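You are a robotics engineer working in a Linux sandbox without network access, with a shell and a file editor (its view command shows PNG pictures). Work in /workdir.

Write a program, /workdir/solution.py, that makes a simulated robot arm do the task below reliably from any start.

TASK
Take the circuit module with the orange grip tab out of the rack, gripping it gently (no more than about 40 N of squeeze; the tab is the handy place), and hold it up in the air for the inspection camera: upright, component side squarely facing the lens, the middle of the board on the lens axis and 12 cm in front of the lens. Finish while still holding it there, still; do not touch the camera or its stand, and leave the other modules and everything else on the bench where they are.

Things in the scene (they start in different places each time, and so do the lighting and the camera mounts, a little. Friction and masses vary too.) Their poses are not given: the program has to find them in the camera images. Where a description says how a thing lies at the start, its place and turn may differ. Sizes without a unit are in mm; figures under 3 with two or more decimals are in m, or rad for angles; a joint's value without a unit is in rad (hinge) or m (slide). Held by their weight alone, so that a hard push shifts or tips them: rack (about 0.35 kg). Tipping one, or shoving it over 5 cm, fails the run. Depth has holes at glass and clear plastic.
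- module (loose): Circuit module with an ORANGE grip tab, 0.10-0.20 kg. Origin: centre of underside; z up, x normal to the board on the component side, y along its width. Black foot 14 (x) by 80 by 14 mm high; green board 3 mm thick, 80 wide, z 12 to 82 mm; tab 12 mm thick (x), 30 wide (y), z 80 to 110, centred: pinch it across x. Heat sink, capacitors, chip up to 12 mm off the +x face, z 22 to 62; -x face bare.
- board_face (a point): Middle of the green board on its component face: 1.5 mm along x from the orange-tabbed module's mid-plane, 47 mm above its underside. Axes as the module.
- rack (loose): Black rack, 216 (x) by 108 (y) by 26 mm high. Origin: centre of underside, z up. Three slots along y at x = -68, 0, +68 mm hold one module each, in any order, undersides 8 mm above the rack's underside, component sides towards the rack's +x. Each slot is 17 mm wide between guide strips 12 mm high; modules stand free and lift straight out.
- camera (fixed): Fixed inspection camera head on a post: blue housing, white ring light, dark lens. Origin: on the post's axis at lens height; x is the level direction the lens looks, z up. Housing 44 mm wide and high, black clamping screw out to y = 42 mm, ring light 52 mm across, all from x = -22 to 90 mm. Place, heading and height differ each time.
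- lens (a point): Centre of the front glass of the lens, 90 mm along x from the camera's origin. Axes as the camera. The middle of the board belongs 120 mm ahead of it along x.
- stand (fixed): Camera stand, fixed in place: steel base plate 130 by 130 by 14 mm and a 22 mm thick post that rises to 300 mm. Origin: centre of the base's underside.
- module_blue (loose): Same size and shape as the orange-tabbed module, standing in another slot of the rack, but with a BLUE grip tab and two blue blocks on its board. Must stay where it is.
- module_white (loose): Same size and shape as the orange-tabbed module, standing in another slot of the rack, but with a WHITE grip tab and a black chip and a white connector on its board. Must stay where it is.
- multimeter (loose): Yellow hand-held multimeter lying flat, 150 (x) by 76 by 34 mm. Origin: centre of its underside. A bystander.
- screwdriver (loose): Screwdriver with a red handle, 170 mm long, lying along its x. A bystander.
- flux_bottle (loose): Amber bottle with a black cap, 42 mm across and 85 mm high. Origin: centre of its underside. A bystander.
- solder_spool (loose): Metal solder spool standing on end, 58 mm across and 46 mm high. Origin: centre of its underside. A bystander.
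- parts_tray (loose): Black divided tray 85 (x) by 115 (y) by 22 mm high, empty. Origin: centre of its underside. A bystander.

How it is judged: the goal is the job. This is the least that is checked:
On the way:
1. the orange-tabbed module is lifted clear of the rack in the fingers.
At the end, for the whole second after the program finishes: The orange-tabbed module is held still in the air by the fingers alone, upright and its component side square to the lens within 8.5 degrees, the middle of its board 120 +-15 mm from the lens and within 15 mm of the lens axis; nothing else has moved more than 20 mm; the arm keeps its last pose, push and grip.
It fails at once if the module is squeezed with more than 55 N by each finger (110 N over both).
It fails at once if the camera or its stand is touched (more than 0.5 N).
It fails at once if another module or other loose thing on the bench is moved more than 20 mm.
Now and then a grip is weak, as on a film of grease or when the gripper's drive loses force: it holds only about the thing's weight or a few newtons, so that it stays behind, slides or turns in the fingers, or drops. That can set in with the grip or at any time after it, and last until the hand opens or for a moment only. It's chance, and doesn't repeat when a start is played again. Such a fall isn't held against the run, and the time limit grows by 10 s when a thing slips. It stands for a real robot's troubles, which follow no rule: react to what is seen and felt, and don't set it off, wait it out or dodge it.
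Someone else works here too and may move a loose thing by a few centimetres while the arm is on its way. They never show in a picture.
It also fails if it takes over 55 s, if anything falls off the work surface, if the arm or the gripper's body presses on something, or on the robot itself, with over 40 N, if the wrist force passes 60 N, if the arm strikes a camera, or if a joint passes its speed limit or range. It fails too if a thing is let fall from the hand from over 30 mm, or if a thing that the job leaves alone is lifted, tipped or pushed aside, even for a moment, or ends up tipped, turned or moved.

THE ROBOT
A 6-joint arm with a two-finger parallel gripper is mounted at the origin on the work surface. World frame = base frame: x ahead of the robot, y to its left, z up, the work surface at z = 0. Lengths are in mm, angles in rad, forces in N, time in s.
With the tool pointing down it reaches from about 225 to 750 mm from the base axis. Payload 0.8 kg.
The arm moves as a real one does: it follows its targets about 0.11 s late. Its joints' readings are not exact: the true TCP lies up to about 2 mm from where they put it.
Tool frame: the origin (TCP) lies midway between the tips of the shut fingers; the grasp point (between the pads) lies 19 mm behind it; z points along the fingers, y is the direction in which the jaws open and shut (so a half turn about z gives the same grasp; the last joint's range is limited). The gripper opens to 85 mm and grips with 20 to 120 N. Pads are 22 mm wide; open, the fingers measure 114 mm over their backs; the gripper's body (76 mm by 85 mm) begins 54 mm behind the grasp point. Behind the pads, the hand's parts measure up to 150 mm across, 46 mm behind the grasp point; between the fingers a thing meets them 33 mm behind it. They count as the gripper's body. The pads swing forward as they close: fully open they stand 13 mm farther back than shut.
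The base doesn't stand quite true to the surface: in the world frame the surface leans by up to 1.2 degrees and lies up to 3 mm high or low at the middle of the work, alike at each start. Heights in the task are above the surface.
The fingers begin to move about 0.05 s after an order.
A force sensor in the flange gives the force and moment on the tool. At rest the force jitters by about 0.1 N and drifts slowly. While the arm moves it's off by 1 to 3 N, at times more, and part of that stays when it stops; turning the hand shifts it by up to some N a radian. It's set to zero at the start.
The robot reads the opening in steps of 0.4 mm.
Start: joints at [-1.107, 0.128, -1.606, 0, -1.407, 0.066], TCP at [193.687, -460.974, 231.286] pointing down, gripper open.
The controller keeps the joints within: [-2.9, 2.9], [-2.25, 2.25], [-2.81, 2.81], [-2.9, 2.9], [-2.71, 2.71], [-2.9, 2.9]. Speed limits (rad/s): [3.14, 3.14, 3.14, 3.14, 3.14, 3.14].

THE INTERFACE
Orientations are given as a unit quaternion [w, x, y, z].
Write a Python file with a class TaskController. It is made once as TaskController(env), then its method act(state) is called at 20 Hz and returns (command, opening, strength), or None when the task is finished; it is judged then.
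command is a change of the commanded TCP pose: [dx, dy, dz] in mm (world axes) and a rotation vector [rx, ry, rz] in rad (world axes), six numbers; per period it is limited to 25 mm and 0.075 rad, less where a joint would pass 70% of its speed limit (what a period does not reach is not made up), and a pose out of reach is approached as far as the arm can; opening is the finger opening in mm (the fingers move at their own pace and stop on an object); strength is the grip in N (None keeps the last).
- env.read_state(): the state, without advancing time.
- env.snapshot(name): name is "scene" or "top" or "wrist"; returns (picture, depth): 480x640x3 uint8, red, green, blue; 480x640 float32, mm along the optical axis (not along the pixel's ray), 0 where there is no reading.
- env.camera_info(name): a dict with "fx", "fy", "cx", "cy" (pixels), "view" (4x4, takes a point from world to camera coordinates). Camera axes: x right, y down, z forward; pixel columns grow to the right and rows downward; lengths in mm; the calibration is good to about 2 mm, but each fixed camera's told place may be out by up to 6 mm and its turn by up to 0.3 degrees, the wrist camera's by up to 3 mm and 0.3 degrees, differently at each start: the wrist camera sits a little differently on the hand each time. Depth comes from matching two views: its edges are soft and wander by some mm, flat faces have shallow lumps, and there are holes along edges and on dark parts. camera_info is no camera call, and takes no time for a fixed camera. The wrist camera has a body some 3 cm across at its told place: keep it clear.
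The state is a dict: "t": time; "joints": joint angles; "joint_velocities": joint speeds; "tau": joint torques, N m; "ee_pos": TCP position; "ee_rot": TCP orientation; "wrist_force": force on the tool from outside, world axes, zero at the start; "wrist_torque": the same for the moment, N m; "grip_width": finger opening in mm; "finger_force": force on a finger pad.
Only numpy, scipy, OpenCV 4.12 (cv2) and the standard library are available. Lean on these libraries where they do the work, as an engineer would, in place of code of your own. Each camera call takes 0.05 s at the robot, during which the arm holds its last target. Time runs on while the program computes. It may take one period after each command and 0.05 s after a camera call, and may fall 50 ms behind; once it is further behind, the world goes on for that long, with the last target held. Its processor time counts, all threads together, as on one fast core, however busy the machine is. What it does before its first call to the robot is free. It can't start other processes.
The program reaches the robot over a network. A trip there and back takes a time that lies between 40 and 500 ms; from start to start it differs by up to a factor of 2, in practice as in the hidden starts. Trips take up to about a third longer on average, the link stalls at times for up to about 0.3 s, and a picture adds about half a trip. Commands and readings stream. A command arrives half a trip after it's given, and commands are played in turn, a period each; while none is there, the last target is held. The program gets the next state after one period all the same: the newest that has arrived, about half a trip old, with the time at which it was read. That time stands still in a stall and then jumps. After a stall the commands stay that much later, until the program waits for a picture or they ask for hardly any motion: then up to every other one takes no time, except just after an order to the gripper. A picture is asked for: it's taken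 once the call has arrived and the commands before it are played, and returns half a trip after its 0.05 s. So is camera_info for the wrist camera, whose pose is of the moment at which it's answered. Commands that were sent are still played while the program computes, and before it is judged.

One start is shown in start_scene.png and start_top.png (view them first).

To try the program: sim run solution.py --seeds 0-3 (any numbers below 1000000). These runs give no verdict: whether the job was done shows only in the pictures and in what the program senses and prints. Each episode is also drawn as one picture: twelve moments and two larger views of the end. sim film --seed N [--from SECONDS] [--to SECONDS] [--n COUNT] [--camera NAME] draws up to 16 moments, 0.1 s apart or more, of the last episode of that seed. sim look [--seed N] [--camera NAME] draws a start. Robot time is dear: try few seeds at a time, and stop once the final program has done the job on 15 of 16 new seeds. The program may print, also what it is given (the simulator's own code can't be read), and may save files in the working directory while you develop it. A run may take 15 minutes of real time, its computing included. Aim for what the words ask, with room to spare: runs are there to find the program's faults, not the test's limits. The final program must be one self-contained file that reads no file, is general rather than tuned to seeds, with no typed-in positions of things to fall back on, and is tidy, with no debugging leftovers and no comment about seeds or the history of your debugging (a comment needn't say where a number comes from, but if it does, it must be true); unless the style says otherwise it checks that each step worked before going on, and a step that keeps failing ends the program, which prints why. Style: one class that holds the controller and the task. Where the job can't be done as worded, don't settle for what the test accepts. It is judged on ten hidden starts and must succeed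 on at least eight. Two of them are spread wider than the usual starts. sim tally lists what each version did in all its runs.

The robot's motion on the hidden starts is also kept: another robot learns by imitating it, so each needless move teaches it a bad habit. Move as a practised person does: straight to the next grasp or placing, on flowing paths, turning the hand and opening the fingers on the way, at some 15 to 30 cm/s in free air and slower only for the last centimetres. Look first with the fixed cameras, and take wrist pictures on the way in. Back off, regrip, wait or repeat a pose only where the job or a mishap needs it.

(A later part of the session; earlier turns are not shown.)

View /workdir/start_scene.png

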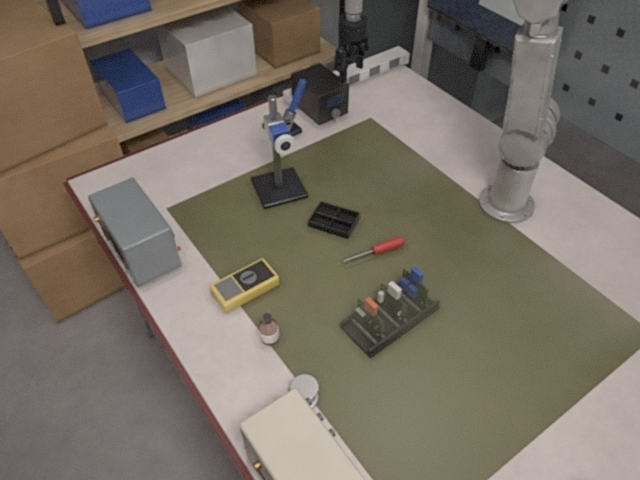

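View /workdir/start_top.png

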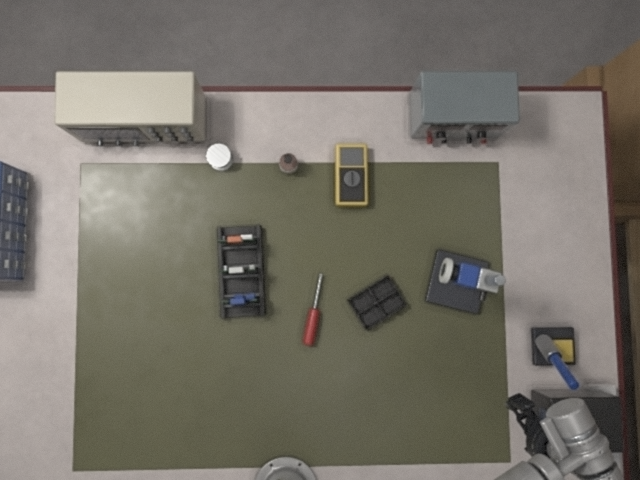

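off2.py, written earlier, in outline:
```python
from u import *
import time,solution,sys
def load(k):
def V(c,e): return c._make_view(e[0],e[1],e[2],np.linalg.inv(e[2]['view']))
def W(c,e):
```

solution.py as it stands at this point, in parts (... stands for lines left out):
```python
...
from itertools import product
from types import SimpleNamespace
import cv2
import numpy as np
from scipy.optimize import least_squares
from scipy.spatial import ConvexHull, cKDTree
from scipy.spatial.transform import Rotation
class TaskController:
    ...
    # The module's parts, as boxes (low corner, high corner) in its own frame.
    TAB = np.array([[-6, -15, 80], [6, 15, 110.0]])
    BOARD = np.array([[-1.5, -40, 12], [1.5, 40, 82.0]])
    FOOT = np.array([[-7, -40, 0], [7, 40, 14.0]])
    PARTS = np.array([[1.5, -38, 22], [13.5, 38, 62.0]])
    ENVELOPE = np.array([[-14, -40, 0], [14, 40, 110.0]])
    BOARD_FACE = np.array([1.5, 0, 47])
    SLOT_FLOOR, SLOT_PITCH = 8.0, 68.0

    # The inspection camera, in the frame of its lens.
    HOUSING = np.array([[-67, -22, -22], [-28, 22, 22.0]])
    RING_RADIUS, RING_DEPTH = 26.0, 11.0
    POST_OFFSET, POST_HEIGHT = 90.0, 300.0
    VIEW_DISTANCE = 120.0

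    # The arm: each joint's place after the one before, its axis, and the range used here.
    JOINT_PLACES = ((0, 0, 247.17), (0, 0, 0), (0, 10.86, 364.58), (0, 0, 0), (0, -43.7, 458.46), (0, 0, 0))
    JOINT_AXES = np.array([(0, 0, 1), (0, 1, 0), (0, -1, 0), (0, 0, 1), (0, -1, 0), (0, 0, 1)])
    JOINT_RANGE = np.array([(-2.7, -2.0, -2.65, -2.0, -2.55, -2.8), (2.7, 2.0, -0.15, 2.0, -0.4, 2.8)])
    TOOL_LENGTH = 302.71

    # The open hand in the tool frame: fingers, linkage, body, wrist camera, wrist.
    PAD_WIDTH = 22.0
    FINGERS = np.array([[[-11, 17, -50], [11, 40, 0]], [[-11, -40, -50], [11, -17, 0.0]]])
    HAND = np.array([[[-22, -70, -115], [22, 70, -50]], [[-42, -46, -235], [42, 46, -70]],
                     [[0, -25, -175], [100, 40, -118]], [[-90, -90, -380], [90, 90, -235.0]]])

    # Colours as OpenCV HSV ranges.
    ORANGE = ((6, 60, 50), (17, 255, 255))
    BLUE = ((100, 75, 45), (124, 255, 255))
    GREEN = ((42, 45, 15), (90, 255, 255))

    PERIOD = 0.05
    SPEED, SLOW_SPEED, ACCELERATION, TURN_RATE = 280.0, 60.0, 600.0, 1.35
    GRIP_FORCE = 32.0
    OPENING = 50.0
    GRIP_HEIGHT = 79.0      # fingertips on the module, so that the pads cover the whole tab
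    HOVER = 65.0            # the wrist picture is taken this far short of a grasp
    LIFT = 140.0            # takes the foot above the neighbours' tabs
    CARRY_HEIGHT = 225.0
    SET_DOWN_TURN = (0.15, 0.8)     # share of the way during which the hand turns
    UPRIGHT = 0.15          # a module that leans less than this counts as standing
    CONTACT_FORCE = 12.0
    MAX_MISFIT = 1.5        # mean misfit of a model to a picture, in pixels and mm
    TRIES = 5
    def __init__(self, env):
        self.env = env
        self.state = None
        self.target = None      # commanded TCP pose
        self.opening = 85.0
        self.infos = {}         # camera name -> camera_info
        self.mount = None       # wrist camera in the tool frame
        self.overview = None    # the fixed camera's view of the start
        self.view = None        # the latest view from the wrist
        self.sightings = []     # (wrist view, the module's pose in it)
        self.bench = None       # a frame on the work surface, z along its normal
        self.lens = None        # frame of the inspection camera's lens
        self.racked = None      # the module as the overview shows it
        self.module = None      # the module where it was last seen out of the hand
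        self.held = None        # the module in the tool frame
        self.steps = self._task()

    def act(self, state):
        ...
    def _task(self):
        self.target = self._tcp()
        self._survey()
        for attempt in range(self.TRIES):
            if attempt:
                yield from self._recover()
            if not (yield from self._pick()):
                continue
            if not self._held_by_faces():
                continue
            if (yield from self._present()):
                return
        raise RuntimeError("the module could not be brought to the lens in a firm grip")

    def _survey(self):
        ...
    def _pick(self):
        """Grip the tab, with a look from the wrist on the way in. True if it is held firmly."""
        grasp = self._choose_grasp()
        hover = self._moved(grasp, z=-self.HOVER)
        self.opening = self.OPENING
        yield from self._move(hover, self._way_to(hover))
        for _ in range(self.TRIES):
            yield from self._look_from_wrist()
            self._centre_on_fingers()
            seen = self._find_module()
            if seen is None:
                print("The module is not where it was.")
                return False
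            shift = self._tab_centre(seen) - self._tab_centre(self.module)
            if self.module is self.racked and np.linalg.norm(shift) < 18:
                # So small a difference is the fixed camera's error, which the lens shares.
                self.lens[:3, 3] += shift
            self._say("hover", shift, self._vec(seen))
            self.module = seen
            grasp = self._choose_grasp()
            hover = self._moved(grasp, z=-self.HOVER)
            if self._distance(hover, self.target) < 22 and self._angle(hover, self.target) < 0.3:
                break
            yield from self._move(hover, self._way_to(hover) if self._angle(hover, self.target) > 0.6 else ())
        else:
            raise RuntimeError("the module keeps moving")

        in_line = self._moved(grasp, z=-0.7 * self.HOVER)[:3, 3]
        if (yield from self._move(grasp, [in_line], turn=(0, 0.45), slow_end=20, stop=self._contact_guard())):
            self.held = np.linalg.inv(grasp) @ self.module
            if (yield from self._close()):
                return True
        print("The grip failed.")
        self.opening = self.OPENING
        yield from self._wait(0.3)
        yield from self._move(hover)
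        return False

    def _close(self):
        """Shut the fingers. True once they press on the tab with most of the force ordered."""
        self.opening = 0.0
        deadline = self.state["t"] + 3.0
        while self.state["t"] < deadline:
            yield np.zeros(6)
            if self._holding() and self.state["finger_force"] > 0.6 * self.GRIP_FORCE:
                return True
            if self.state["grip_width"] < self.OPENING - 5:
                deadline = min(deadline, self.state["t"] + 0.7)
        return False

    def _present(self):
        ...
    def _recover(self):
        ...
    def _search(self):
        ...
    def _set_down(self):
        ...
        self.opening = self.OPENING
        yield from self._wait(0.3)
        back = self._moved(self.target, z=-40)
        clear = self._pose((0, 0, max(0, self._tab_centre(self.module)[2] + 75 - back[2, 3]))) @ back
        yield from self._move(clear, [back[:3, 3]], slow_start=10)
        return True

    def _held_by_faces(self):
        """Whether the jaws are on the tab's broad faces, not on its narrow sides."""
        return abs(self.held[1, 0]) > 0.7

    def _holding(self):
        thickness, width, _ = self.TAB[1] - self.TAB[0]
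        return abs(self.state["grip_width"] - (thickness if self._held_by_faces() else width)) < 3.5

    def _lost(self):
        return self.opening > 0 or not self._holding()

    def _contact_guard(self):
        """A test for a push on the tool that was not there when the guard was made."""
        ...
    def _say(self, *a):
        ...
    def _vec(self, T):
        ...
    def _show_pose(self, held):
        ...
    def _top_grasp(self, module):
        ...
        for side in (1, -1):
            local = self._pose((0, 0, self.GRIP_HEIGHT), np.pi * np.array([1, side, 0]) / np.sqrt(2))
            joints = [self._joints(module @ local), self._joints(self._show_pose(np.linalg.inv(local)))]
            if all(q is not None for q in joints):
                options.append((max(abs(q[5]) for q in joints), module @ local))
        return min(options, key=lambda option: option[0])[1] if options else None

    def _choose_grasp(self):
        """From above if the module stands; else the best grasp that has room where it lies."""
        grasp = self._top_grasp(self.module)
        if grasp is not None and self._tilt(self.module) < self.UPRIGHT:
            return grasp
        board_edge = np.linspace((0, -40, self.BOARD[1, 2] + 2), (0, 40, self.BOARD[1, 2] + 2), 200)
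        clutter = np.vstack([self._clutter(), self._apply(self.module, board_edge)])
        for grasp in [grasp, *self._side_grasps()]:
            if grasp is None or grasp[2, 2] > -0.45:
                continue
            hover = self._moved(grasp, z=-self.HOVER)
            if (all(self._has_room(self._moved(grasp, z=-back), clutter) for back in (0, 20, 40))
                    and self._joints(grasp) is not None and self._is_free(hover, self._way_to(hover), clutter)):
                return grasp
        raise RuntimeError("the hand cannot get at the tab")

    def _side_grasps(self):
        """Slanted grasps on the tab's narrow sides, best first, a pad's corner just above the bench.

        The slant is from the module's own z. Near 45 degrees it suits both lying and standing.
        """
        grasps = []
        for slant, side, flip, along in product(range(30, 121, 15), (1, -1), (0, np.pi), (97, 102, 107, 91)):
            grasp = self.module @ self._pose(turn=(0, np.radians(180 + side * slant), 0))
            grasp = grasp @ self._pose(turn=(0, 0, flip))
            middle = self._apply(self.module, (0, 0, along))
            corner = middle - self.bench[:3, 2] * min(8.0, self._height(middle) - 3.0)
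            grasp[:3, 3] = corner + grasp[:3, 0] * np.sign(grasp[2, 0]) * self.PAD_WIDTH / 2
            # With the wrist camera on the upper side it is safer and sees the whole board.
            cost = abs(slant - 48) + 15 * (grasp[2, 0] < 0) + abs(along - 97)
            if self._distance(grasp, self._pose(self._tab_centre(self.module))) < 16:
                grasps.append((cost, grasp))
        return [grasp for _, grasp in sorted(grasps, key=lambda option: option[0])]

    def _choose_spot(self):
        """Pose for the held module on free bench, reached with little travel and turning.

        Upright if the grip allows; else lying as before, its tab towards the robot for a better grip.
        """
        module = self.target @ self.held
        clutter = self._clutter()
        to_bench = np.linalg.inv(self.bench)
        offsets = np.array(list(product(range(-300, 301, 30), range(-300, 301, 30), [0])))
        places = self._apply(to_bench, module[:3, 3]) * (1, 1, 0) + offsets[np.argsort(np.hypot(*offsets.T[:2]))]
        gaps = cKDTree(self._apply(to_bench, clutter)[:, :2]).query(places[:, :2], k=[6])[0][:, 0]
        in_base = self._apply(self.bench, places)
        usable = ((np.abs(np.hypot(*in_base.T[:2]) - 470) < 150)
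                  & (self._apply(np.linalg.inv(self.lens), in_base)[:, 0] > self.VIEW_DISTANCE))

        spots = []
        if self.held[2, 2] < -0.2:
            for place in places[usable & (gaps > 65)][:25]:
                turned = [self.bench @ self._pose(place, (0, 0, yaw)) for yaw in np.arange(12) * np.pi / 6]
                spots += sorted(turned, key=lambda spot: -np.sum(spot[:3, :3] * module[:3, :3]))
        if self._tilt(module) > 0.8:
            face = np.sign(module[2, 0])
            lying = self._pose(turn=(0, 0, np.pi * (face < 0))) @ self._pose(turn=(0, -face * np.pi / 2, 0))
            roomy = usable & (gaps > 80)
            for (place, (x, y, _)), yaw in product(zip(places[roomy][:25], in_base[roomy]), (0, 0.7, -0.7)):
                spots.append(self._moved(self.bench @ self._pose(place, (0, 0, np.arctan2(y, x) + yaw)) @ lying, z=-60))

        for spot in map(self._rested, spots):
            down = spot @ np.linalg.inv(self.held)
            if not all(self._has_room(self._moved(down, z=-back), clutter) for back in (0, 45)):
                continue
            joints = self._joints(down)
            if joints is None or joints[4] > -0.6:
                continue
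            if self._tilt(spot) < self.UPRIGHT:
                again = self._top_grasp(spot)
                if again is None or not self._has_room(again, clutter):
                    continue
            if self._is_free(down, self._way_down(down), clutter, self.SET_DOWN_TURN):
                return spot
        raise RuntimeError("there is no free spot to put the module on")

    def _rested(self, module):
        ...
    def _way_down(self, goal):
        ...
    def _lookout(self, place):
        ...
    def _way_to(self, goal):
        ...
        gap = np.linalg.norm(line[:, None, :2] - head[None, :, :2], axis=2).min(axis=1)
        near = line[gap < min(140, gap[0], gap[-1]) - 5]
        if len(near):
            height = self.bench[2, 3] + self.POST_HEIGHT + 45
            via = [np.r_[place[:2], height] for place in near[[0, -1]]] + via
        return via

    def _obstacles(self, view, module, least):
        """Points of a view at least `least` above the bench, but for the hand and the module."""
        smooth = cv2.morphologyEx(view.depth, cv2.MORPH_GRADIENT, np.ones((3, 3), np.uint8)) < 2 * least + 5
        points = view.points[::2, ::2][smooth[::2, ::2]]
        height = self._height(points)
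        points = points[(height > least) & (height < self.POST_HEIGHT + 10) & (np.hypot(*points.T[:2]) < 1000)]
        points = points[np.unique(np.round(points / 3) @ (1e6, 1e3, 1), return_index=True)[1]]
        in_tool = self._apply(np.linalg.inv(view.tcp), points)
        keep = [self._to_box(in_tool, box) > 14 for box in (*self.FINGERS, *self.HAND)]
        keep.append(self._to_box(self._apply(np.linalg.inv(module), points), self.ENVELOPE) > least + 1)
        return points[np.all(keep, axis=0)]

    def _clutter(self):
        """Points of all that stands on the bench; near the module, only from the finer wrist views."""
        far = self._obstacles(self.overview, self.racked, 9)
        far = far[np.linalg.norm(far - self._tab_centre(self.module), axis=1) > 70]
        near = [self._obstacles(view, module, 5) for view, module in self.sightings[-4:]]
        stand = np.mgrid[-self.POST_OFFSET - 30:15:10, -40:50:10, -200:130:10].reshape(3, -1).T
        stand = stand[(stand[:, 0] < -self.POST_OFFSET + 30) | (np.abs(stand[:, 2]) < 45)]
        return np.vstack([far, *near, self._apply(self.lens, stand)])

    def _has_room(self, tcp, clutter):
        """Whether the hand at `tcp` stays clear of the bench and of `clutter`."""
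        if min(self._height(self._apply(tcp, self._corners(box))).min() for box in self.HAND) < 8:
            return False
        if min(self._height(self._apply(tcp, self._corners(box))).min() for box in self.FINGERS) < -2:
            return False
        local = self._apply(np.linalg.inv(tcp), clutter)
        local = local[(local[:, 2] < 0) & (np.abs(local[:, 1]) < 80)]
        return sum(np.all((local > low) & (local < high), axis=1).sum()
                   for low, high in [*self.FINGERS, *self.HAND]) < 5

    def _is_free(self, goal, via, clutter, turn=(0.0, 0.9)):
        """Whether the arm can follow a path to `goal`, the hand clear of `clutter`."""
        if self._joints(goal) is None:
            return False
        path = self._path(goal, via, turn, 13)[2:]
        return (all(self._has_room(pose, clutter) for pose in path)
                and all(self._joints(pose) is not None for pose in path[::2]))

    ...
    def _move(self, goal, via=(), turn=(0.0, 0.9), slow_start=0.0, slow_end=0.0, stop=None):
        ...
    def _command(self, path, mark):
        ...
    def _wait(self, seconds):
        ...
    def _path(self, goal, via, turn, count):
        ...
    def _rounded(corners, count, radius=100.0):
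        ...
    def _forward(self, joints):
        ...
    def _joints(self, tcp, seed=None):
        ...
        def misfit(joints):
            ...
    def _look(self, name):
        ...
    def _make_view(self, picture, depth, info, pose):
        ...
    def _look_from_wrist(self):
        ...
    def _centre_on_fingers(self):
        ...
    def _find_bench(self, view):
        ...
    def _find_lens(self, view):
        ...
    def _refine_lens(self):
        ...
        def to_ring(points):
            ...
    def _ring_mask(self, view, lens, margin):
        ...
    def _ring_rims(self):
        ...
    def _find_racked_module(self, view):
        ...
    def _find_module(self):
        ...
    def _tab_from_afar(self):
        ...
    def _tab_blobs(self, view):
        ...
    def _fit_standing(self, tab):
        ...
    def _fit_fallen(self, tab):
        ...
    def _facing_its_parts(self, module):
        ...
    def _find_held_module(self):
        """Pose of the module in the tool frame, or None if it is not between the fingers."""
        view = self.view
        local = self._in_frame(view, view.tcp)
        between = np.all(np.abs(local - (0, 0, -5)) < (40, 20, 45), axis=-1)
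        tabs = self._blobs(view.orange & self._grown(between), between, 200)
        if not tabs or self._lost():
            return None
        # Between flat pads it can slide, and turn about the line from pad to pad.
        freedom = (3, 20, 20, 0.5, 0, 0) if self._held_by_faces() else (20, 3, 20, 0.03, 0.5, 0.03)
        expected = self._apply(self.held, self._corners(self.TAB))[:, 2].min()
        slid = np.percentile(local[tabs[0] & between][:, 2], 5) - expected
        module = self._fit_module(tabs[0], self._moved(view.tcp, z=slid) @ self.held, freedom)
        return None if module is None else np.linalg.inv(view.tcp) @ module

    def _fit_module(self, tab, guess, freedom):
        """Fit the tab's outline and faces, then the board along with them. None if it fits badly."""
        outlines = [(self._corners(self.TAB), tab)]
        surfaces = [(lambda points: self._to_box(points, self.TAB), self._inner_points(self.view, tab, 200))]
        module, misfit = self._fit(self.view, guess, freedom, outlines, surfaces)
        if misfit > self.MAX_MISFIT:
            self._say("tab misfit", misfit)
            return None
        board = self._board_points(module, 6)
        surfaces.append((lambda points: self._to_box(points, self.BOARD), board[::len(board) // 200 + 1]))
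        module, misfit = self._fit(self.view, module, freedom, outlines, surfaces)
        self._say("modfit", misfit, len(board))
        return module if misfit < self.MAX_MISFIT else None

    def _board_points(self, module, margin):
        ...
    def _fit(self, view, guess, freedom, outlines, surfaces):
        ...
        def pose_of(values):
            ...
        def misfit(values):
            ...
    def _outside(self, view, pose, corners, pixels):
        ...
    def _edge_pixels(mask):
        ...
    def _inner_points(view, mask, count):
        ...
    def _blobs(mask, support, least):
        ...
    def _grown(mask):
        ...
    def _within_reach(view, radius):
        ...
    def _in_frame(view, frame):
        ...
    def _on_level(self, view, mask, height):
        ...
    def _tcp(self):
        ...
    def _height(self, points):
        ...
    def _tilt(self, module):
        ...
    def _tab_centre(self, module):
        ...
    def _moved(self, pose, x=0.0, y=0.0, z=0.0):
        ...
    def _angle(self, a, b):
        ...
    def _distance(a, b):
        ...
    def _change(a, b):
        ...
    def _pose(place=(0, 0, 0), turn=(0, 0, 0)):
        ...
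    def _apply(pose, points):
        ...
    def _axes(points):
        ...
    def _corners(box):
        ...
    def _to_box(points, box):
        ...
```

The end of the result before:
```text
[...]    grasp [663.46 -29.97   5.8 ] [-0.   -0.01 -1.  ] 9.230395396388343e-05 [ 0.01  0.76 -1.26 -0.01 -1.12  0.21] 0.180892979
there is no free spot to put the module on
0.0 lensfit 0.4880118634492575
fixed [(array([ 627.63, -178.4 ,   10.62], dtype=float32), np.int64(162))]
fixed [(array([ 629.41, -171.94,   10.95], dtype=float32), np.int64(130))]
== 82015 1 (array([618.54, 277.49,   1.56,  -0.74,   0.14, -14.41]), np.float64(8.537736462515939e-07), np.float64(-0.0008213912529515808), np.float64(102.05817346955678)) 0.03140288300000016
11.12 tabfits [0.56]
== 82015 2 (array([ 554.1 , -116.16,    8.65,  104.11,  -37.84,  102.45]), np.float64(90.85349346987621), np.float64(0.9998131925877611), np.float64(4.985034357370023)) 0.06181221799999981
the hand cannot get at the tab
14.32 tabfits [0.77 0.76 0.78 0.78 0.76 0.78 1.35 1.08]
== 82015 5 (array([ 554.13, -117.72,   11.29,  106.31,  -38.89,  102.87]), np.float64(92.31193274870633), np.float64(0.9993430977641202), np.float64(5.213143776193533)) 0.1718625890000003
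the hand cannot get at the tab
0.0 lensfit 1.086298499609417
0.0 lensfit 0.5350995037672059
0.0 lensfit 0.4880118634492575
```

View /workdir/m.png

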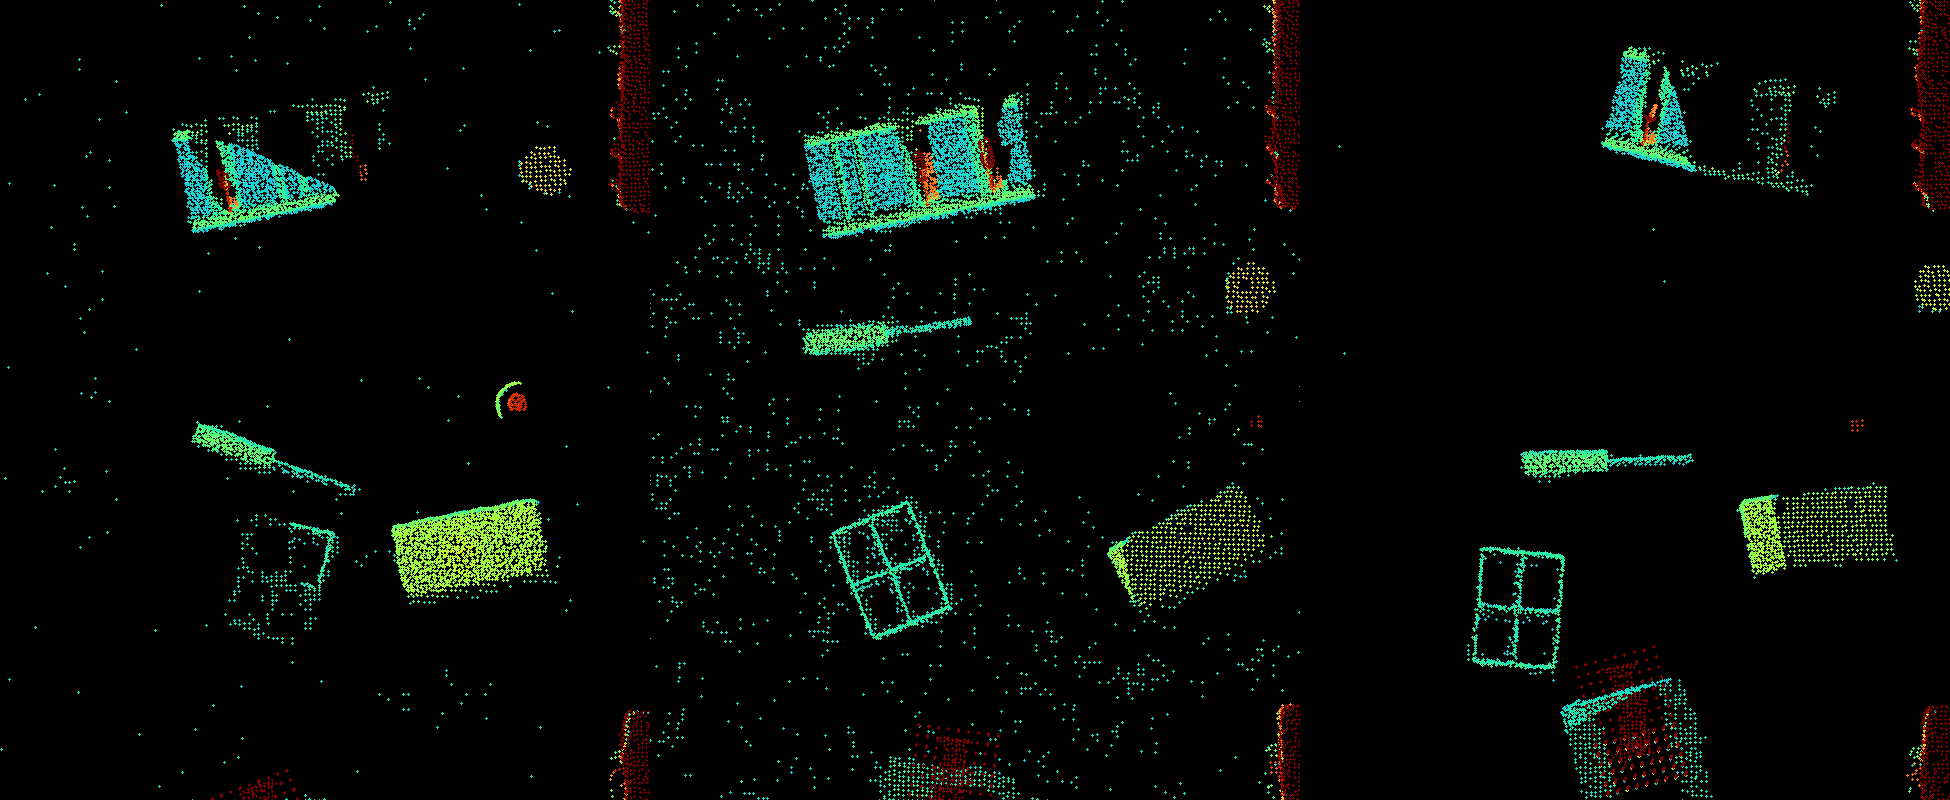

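```bash
cd /workdir; python3 - <<'E'
exec(open('ed.py').read())
between("    def _obstacles","    def _clutter",'''    def _obstacles(self, view, module, least):
        """Points of a view at least `least` above the bench, but for the hand and the module."""
        # Depth is smeared across steps; the smear matters only in the wrist's close views.
        steps = cv2.morphologyEx(view.depth, cv2.MORPH_GRADIENT, np.ones((3, 3), np.uint8))
        points = view.points[::2, ::2][((steps < 15) | (view.depth > 800))[::2, ::2]]
        points = points[np.hypot(*points.T[:2]) < 1000]
        height = self._height(points)
        height -= np.median(height[np.abs(height) < 15])
        points = points[(height > least) & (height < self.POST_HEIGHT + 10)]
        points = points[np.unique(np.round(points / 3) @ (1e6, 1e3, 1), return_index=True)[1]]
        in_tool = self._apply(np.linalg.inv(view.tcp), points)
        keep = [self._to_box(in_tool, box) > 14 for box in (*self._fingers(self.ACROSS_BOARD), *self.HAND,
                                                            *self._fingers(self.ACROSS_TAB))]
        keep.append(self._to_box(self._apply(np.linalg.inv(module), points), self.ENVELOPE) > least + 1)
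        return points[np.all(keep, axis=0)]

''')
between("    def _has_room","    def _is_free",'''    def _fingers(self, span):
        """Boxes in the tool frame that the fingers sweep when they shut on `span`."""
        inner, outer = span / 2 + 2, self._opening_for(span) / 2 + 15
        side, tip = self.PAD_WIDTH / 2, -self._set_back(span)
        return np.array([[[-side, inner, -55], [side, outer, tip]], [[-side, -outer, -55], [side, -inner, tip]]])

    @staticmethod
    def _opening_for(span):
        return np.clip(span + 20, 50, 85)

    @staticmethod
    def _set_back(opening):
        """How far the fingertips stand behind the TCP."""
        return 13 * (opening / 85) ** 3

    def _has_room(self, tcp, span, clutter):
        """Whether the hand at `tcp` stays clear of the bench and of `clutter`."""
        fingers = self._fingers(span)
        for boxes, least in ((self.HAND, 18), (fingers, -1)):
            if min(self._height(self._apply(tcp, self._corners(box))).min() for box in boxes) < least:
                return False
        local = self._apply(np.linalg.inv(tcp), clutter)
        local = local[(local[:, 2] < 0) & (np.abs(local[:, 1]) < 90)]
        return sum(np.all((local > low) & (local < high), axis=1).sum() for low, high in (*fingers, *self.HAND)) < 4

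''')
rep("def _is_free(self, goal, via, clutter,","def _is_free(self, goal, via, span, clutter,")
rep("self._has_room(pose, clutter)","self._has_room(pose, span, clutter)")
between("    def _choose_grasp","    def _choose_spot",'''    def _choose_grasp(self):
        """(TCP pose, span): from above if the module stands, else the best that has room."""
        from_above = self._top_grasp(self.module)
        if from_above is not None and self._tilt(self.module) < self.UPRIGHT:
            return from_above, self.ON_FACES
        board_edge = np.linspace((0, -40, self.BOARD[1, 2] + 2), (0, 40, self.BOARD[1, 2] + 2), 200)
        clutter = np.vstack([self._clutter(), self._apply(self.module, board_edge)])
        for grasp, span in [(from_above, self.ON_FACES), *self._side_grasps()]:
            if grasp is None or grasp[2, 2] > -0.45:
                continue
            hover = self._moved(grasp, z=-self.HOVER)
            if (all(self._has_room(self._moved(grasp, z=-back), span, clutter) for back in (0, 20, 40))
                    and self._joints(grasp) is not None and self._is_free(hover, self._way_to(hover), span, clutter)):
                return grasp, span
        raise RuntimeError("the hand cannot get at the module")

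    def _side_grasps(self):
        """Slanted grasps across the tab or the board, best first, a pad's corner just above the bench.

        The slant is from the module's own z. Near 45 degrees it suits both lying and standing.
        """
        places = [(self.ACROSS_TAB, along, abs(along - 97)) for along in (97, 102, 107, 91)]
        places += [(self.ACROSS_BOARD, along, 150 - along / 2) for along in (66, 40, 12)]
        options = []
        for (span, along, cost), slant, side, flip in product(places, range(45, 121, 15), (1, -1), (0, np.pi)):
            grasp = self.module @ self._pose(turn=(0, np.radians(180 + side * slant), 0))
            grasp = grasp @ self._pose(turn=(0, 0, flip))
            middle = self._apply(self.module, (0, 0, along))
            grasp[:3, 3] = middle - self.bench[:3, 2] * min(8.0, self._height(middle) - 2.5)
            if slant == 90:
                across = np.sign(self.module[:3, 2] @ grasp[:3, 0]) * (along - 97) * (span == self.ACROSS_TAB) / 2
            else:
                across = np.sign(grasp[2, 0]) * self.PAD_WIDTH / 2
            grasp = self._moved(grasp, x=across, z=self._set_back(span))
            if span == self.ACROSS_TAB and self._apply(np.linalg.inv(self.module), grasp[:3, 3])[2] > 106:
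                continue
            # With the wrist camera on the upper side it is safer and sees the whole board.
            options.append((cost + slant + 10 * (grasp[2, 0] < 0), grasp, span))
        return [option[1:] for option in sorted(options, key=lambda option: option[0])]

''')
rep("""            if slant == 90:
                across = np.sign(self.module[:3, 2] @ grasp[:3, 0]) * (along - 97) * (span == self.ACROSS_TAB) / 2
            else:
                across = np.sign(grasp[2, 0]) * self.PAD_WIDTH / 2
            grasp = self._moved(grasp, x=across, z=self._set_back(span))
""","""            to_middle = np.sign(grasp[2, 0]) * self.PAD_WIDTH / 2 if abs(grasp[2, 0]) > 0.1 else 0
            grasp = self._moved(grasp, x=to_middle, z=self._set_back(span))
""")
rep("self._has_room(self._moved(down, z=-back), clutter)","self._has_room(self._moved(down, z=-back), self.span, clutter)")
rep("self._has_room(again, clutter)","self._has_room(again, self.ON_FACES, clutter)")
rep("self._way_down(down), clutter,","self._way_down(down), self.span, clutter,")
rep("grasp = self._choose_grasp()","grasp, self.span = self._choose_grasp()")
rep("""            hover = self._moved(grasp, z=-self.HOVER)
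            if self._distance""","""            hover = self._moved(grasp, z=-self.HOVER)
            self.opening = self._opening_for(self.span)
            if self._distance""")
rep("self.opening = self.OPENING","self.opening = self._opening_for(self.span)")
rep('self.state["grip_width"] < self.OPENING - 5','self.state["grip_width"] < self._opening_for(self.span) - 3')
between("    def _held_by_faces","    def _lost",'''    def _holding(self):
        return abs(self.state["grip_width"] - self.span) < 3

''')
rep("""            if not (yield from self._pick()):
                continue
            if not self._held_by_faces():
                continue
            if (yield from self._present()):
""","""            # Any grip but the one on the tab's faces only serves to put the module down better.
            if (yield from self._pick()) and self.span == self.ON_FACES and (yield from self._present()):
""")
between("        local = self._in_frame(view, view.tcp)\n        between","    def _fit_module",'''        local = self._in_frame(view, view.tcp)
        near = np.all(np.abs(local - self._tab_centre(self.held) - (0, 0, 10)) < (40, 22, 42), axis=-1)
        tabs = self._blobs(view.orange & self._grown(near), near, 200)
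        if not tabs or self._lost():
            return None
        # Between flat pads it can slide, and turn about the line from pad to pad.
        if self.span == self.ON_FACES:
            expected = self._apply(self.held, self._corners(self.TAB))[:, 2].min()
            slid, freedom = np.percentile(local[tabs[0] & near][:, 2], 5) - expected, (3, 20, 20, 0.5, 0, 0)
        else:
            slid, freedom = 0, (20, 3, 20, 0.03, 0.5, 0.03)
        module = self._fit_module(tabs[0], self._moved(view.tcp, z=slid) @ self.held, freedom)
        return None if module is None else np.linalg.inv(view.tcp) @ module

''')
rep("    OPENING = 50.0\n","")
between("    FINGERS =","    HAND =","")
rep("The open hand in the tool frame: fingers, linkage","The hand behind the fingers, as boxes in the tool frame: linkage")
rep("    SLOT_FLOOR,","    ON_FACES, ACROSS_TAB, ACROSS_BOARD = 12.0, 30.0, 80.0      # the spans it can be gripped by\n    SLOT_FLOOR,")
rep("        self.steps =","        self.span = None        # which of the spans the fingers are on, or are going for\n        self.steps =")
save()
E
sed -i 's/g=c._choose_grasp(); print(.   grasp.,/g,c.span=c._choose_grasp(); print("   grasp",c.span,/; s/c.FINGERS/c._fingers(c.span)/' off2.py
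python3 off2.py | grep -v -e side -e modfit -e fixed
cat > a6.py <<'E'
from off2 import *
import glob
out=[]
for f in sorted(glob.glob('data/r*.pkl'))[:18]:
    c,P,L,F=load(f[6:-4]); v=c.overview; im=P[0][0][...,::-1].copy()
    s=c._apply(np.linalg.inv(v.pose)@c.lens,[-45,0,0])@v.matrix.T; u,w=(s[:2]/s[2]).astype(int)
    up=lambda a:cv2.resize(a[w-30:w+30,u-40:u+40],None,fx=6,fy=6,interpolation=cv2.INTER_NEAREST)
    a=up(im)
    for m,col in ((v.blue,(0,255,255)),(c._ring_mask(v,c.lens,14),(0,0,255))): cv2.drawContours(a,cv2.findContours(up(m.astype(np.uint8)),1,1)[0],-1,col,1)
    out.append(a); print(f,c._vec(np.linalg.inv(c.lens)@F['lens']))
cv2.imwrite('m2.png',np.vstack([np.hstack(out[i:i+3]) for i in range(0,len(out)-2,3)]))
E
python3 a6.py
```

View /workdir/m2.png

```text
0.0 lensfit 1.086298499609417
== 87869 1 (array([488.06, 240.37,   4.77,  -0.92,   0.33,  11.45]), np.float64(0.0), np.float64(-0.007246402418363153), np.float64(102.17303422517767)) 0.026109164000000074
== 87869 2 None 0.006019137000000008
12.04 tabfits [0.57]
== 87869 5 (array([520.56, 103.25,  13.11, -41.9 ,  83.76,  41.09]), np.float64(90.06737684748182), np.float64(-0.9998571662892973), np.float64(12.587304989325919)) 0.05301633199999989
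   grasp 80.0 [518.72 100.71   1.27] [-0.31 -0.41 -0.86] 0.5145247674681392 [ 0.4   0.8  -1.35 -0.26 -1.48  2.71] 0.11011306499999995
   spot [618.93 149.11  13.75  96.61  44.78 -97.75] [ 0.12  0.51 -1.72  0.61 -0.61 -1.2 ] 0.1943720499999999
0.0 lensfit 0.5350995037672059
== 41686 1 (array([404.59, 220.42,   4.97,  -0.93,   0.22,  10.85]), np.float64(0.0), np.float64(-0.005421707431764705), np.float64(102.47381408741646)) 0.030795562
10.3 tabfits [0.54]
== 41686 2 (array([556.34,  -5.43,  15.05,   8.96,  91.15, -10.55]), np.float64(91.4837098343459), np.float64(-0.9994883485134897), np.float64(12.09335195764695)) 0.046819096999999976
   grasp 30.0 [650.34 -26.18   6.97] [-0.28  0.04 -0.96] -0.2824936385735437 [-0.01  0.98 -0.92  0.04 -1.52  0.2 ] 0.1589340819999998
   spot [ 526.3    -5.67    1.57   -0.71   -0.91 -120.  ] [ 0.38  1.09 -1.1  -0.75 -2.07  2.54] 0.22519679300000006
13.62 tabfits [0.55]
== 41686 5 (array([557.49,  -9.07,  13.79,   8.15,  89.76,  -9.26]), np.float64(90.04446799427723), np.float64(-0.9999243883078941), np.float64(12.861201747179017)) 0.06167371900000029
   grasp 30.0 [652.66 -27.86   5.23] [-0.   -0.01 -1.  ] 9.230395396388343e-05 [ 0.01  0.74 -1.31 -0.01 -1.1   0.21] 0.17732621599999998
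   spot [ 603.99   28.59   14.62  103.92   36.29 -104.78] [ 0.01  0.44 -1.75 -0.02 -0.95  2.48] 0.07545869799999982
0.0 lensfit 0.4880118634492575
== 82015 1 (array([618.54, 277.49,   1.56,  -0.74,   0.14, -14.41]), np.float64(8.537736462515939e-07), np.float64(-0.0008213912529515808), np.float64(102.05817346955678)) 0.033856914999999876
11.12 tabfits [0.56]
== 82015 2 (array([ 554.1 , -116.16,    8.65,  104.11,  -37.84,  102.45]), np.float64(90.85349346987621), np.float64(0.9998131925877611), np.float64(4.985034357370023)) 0.05670050400000015
   grasp 80.0 [ 551.79 -114.3     1.07] [-0.39  0.32 -0.86] 0.5084010634502347 [-0.26  0.93 -1.08  0.21 -1.62 -2.73] 0.11217428699999976
   spot [627.65  74.98   7.57  33.45 -84.79  34.37] [ 0.    0.5  -1.73  0.62 -0.61 -1.22] 0.1315792120000001
14.32 tabfits [0.77 0.76 0.78 0.78 0.76 0.78 1.35 1.08]
== 82015 5 (array([ 554.13, -117.72,   11.29,  106.31,  -38.89,  102.87]), np.float64(92.31193274870633), np.float64(0.9993430977641202), np.float64(5.213143776193533)) 0.16534711899999976
   grasp 80.0 [ 551.75 -115.8     1.45] [-0.4   0.34 -0.85] 0.5304134948851149 [-0.27  0.95 -1.06  0.23 -1.65 -2.76] 0.12132246299999982
   spot [627.78  73.27   7.57  33.33 -84.83  34.25] [-0.    0.51 -1.73  0.63 -0.6  -1.23] 0.14206128899999992
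0.0 lensfit 0.5350995037672059
data/r41686.pkl [-4.21  7.66 -5.16  0.   -0.    0.61]
0.0 lensfit 0.8439754519272206
data/r50249.pkl [ 0.53 -6.98 -1.83  0.    0.   -1.11]
0.0 lensfit 0.7486668354540734
data/r50758.pkl [ 3.25  2.88 -5.1   0.    0.    1.41]
0.0 lensfit 0.7812987919242269
data/r53912.pkl [-1.05 -3.54  1.3  -0.   -0.    0.84]
0.0 lensfit 0.6122911725101042
data/r55947.pkl [ 3.09  1.72  1.04 -0.   -0.    1.74]
0.0 lensfit 0.5081955520127087
data/r74646.pkl [ 0.04  9.67  2.19 -0.    0.   -0.26]
0.0 lensfit 0.6447485018360755
data/r74733.pkl [ 2.42 -2.26 -0.9   0.   -0.    0.08]
0.0 lensfit 0.4880118634492575
data/r82015.pkl [-2.88  4.42 -2.29  0.   -0.   -0.14]
0.0 lensfit 1.086298499609417
data/r87869.pkl [ 0.27  5.74 -3.36 -0.    0.    7.13]
```

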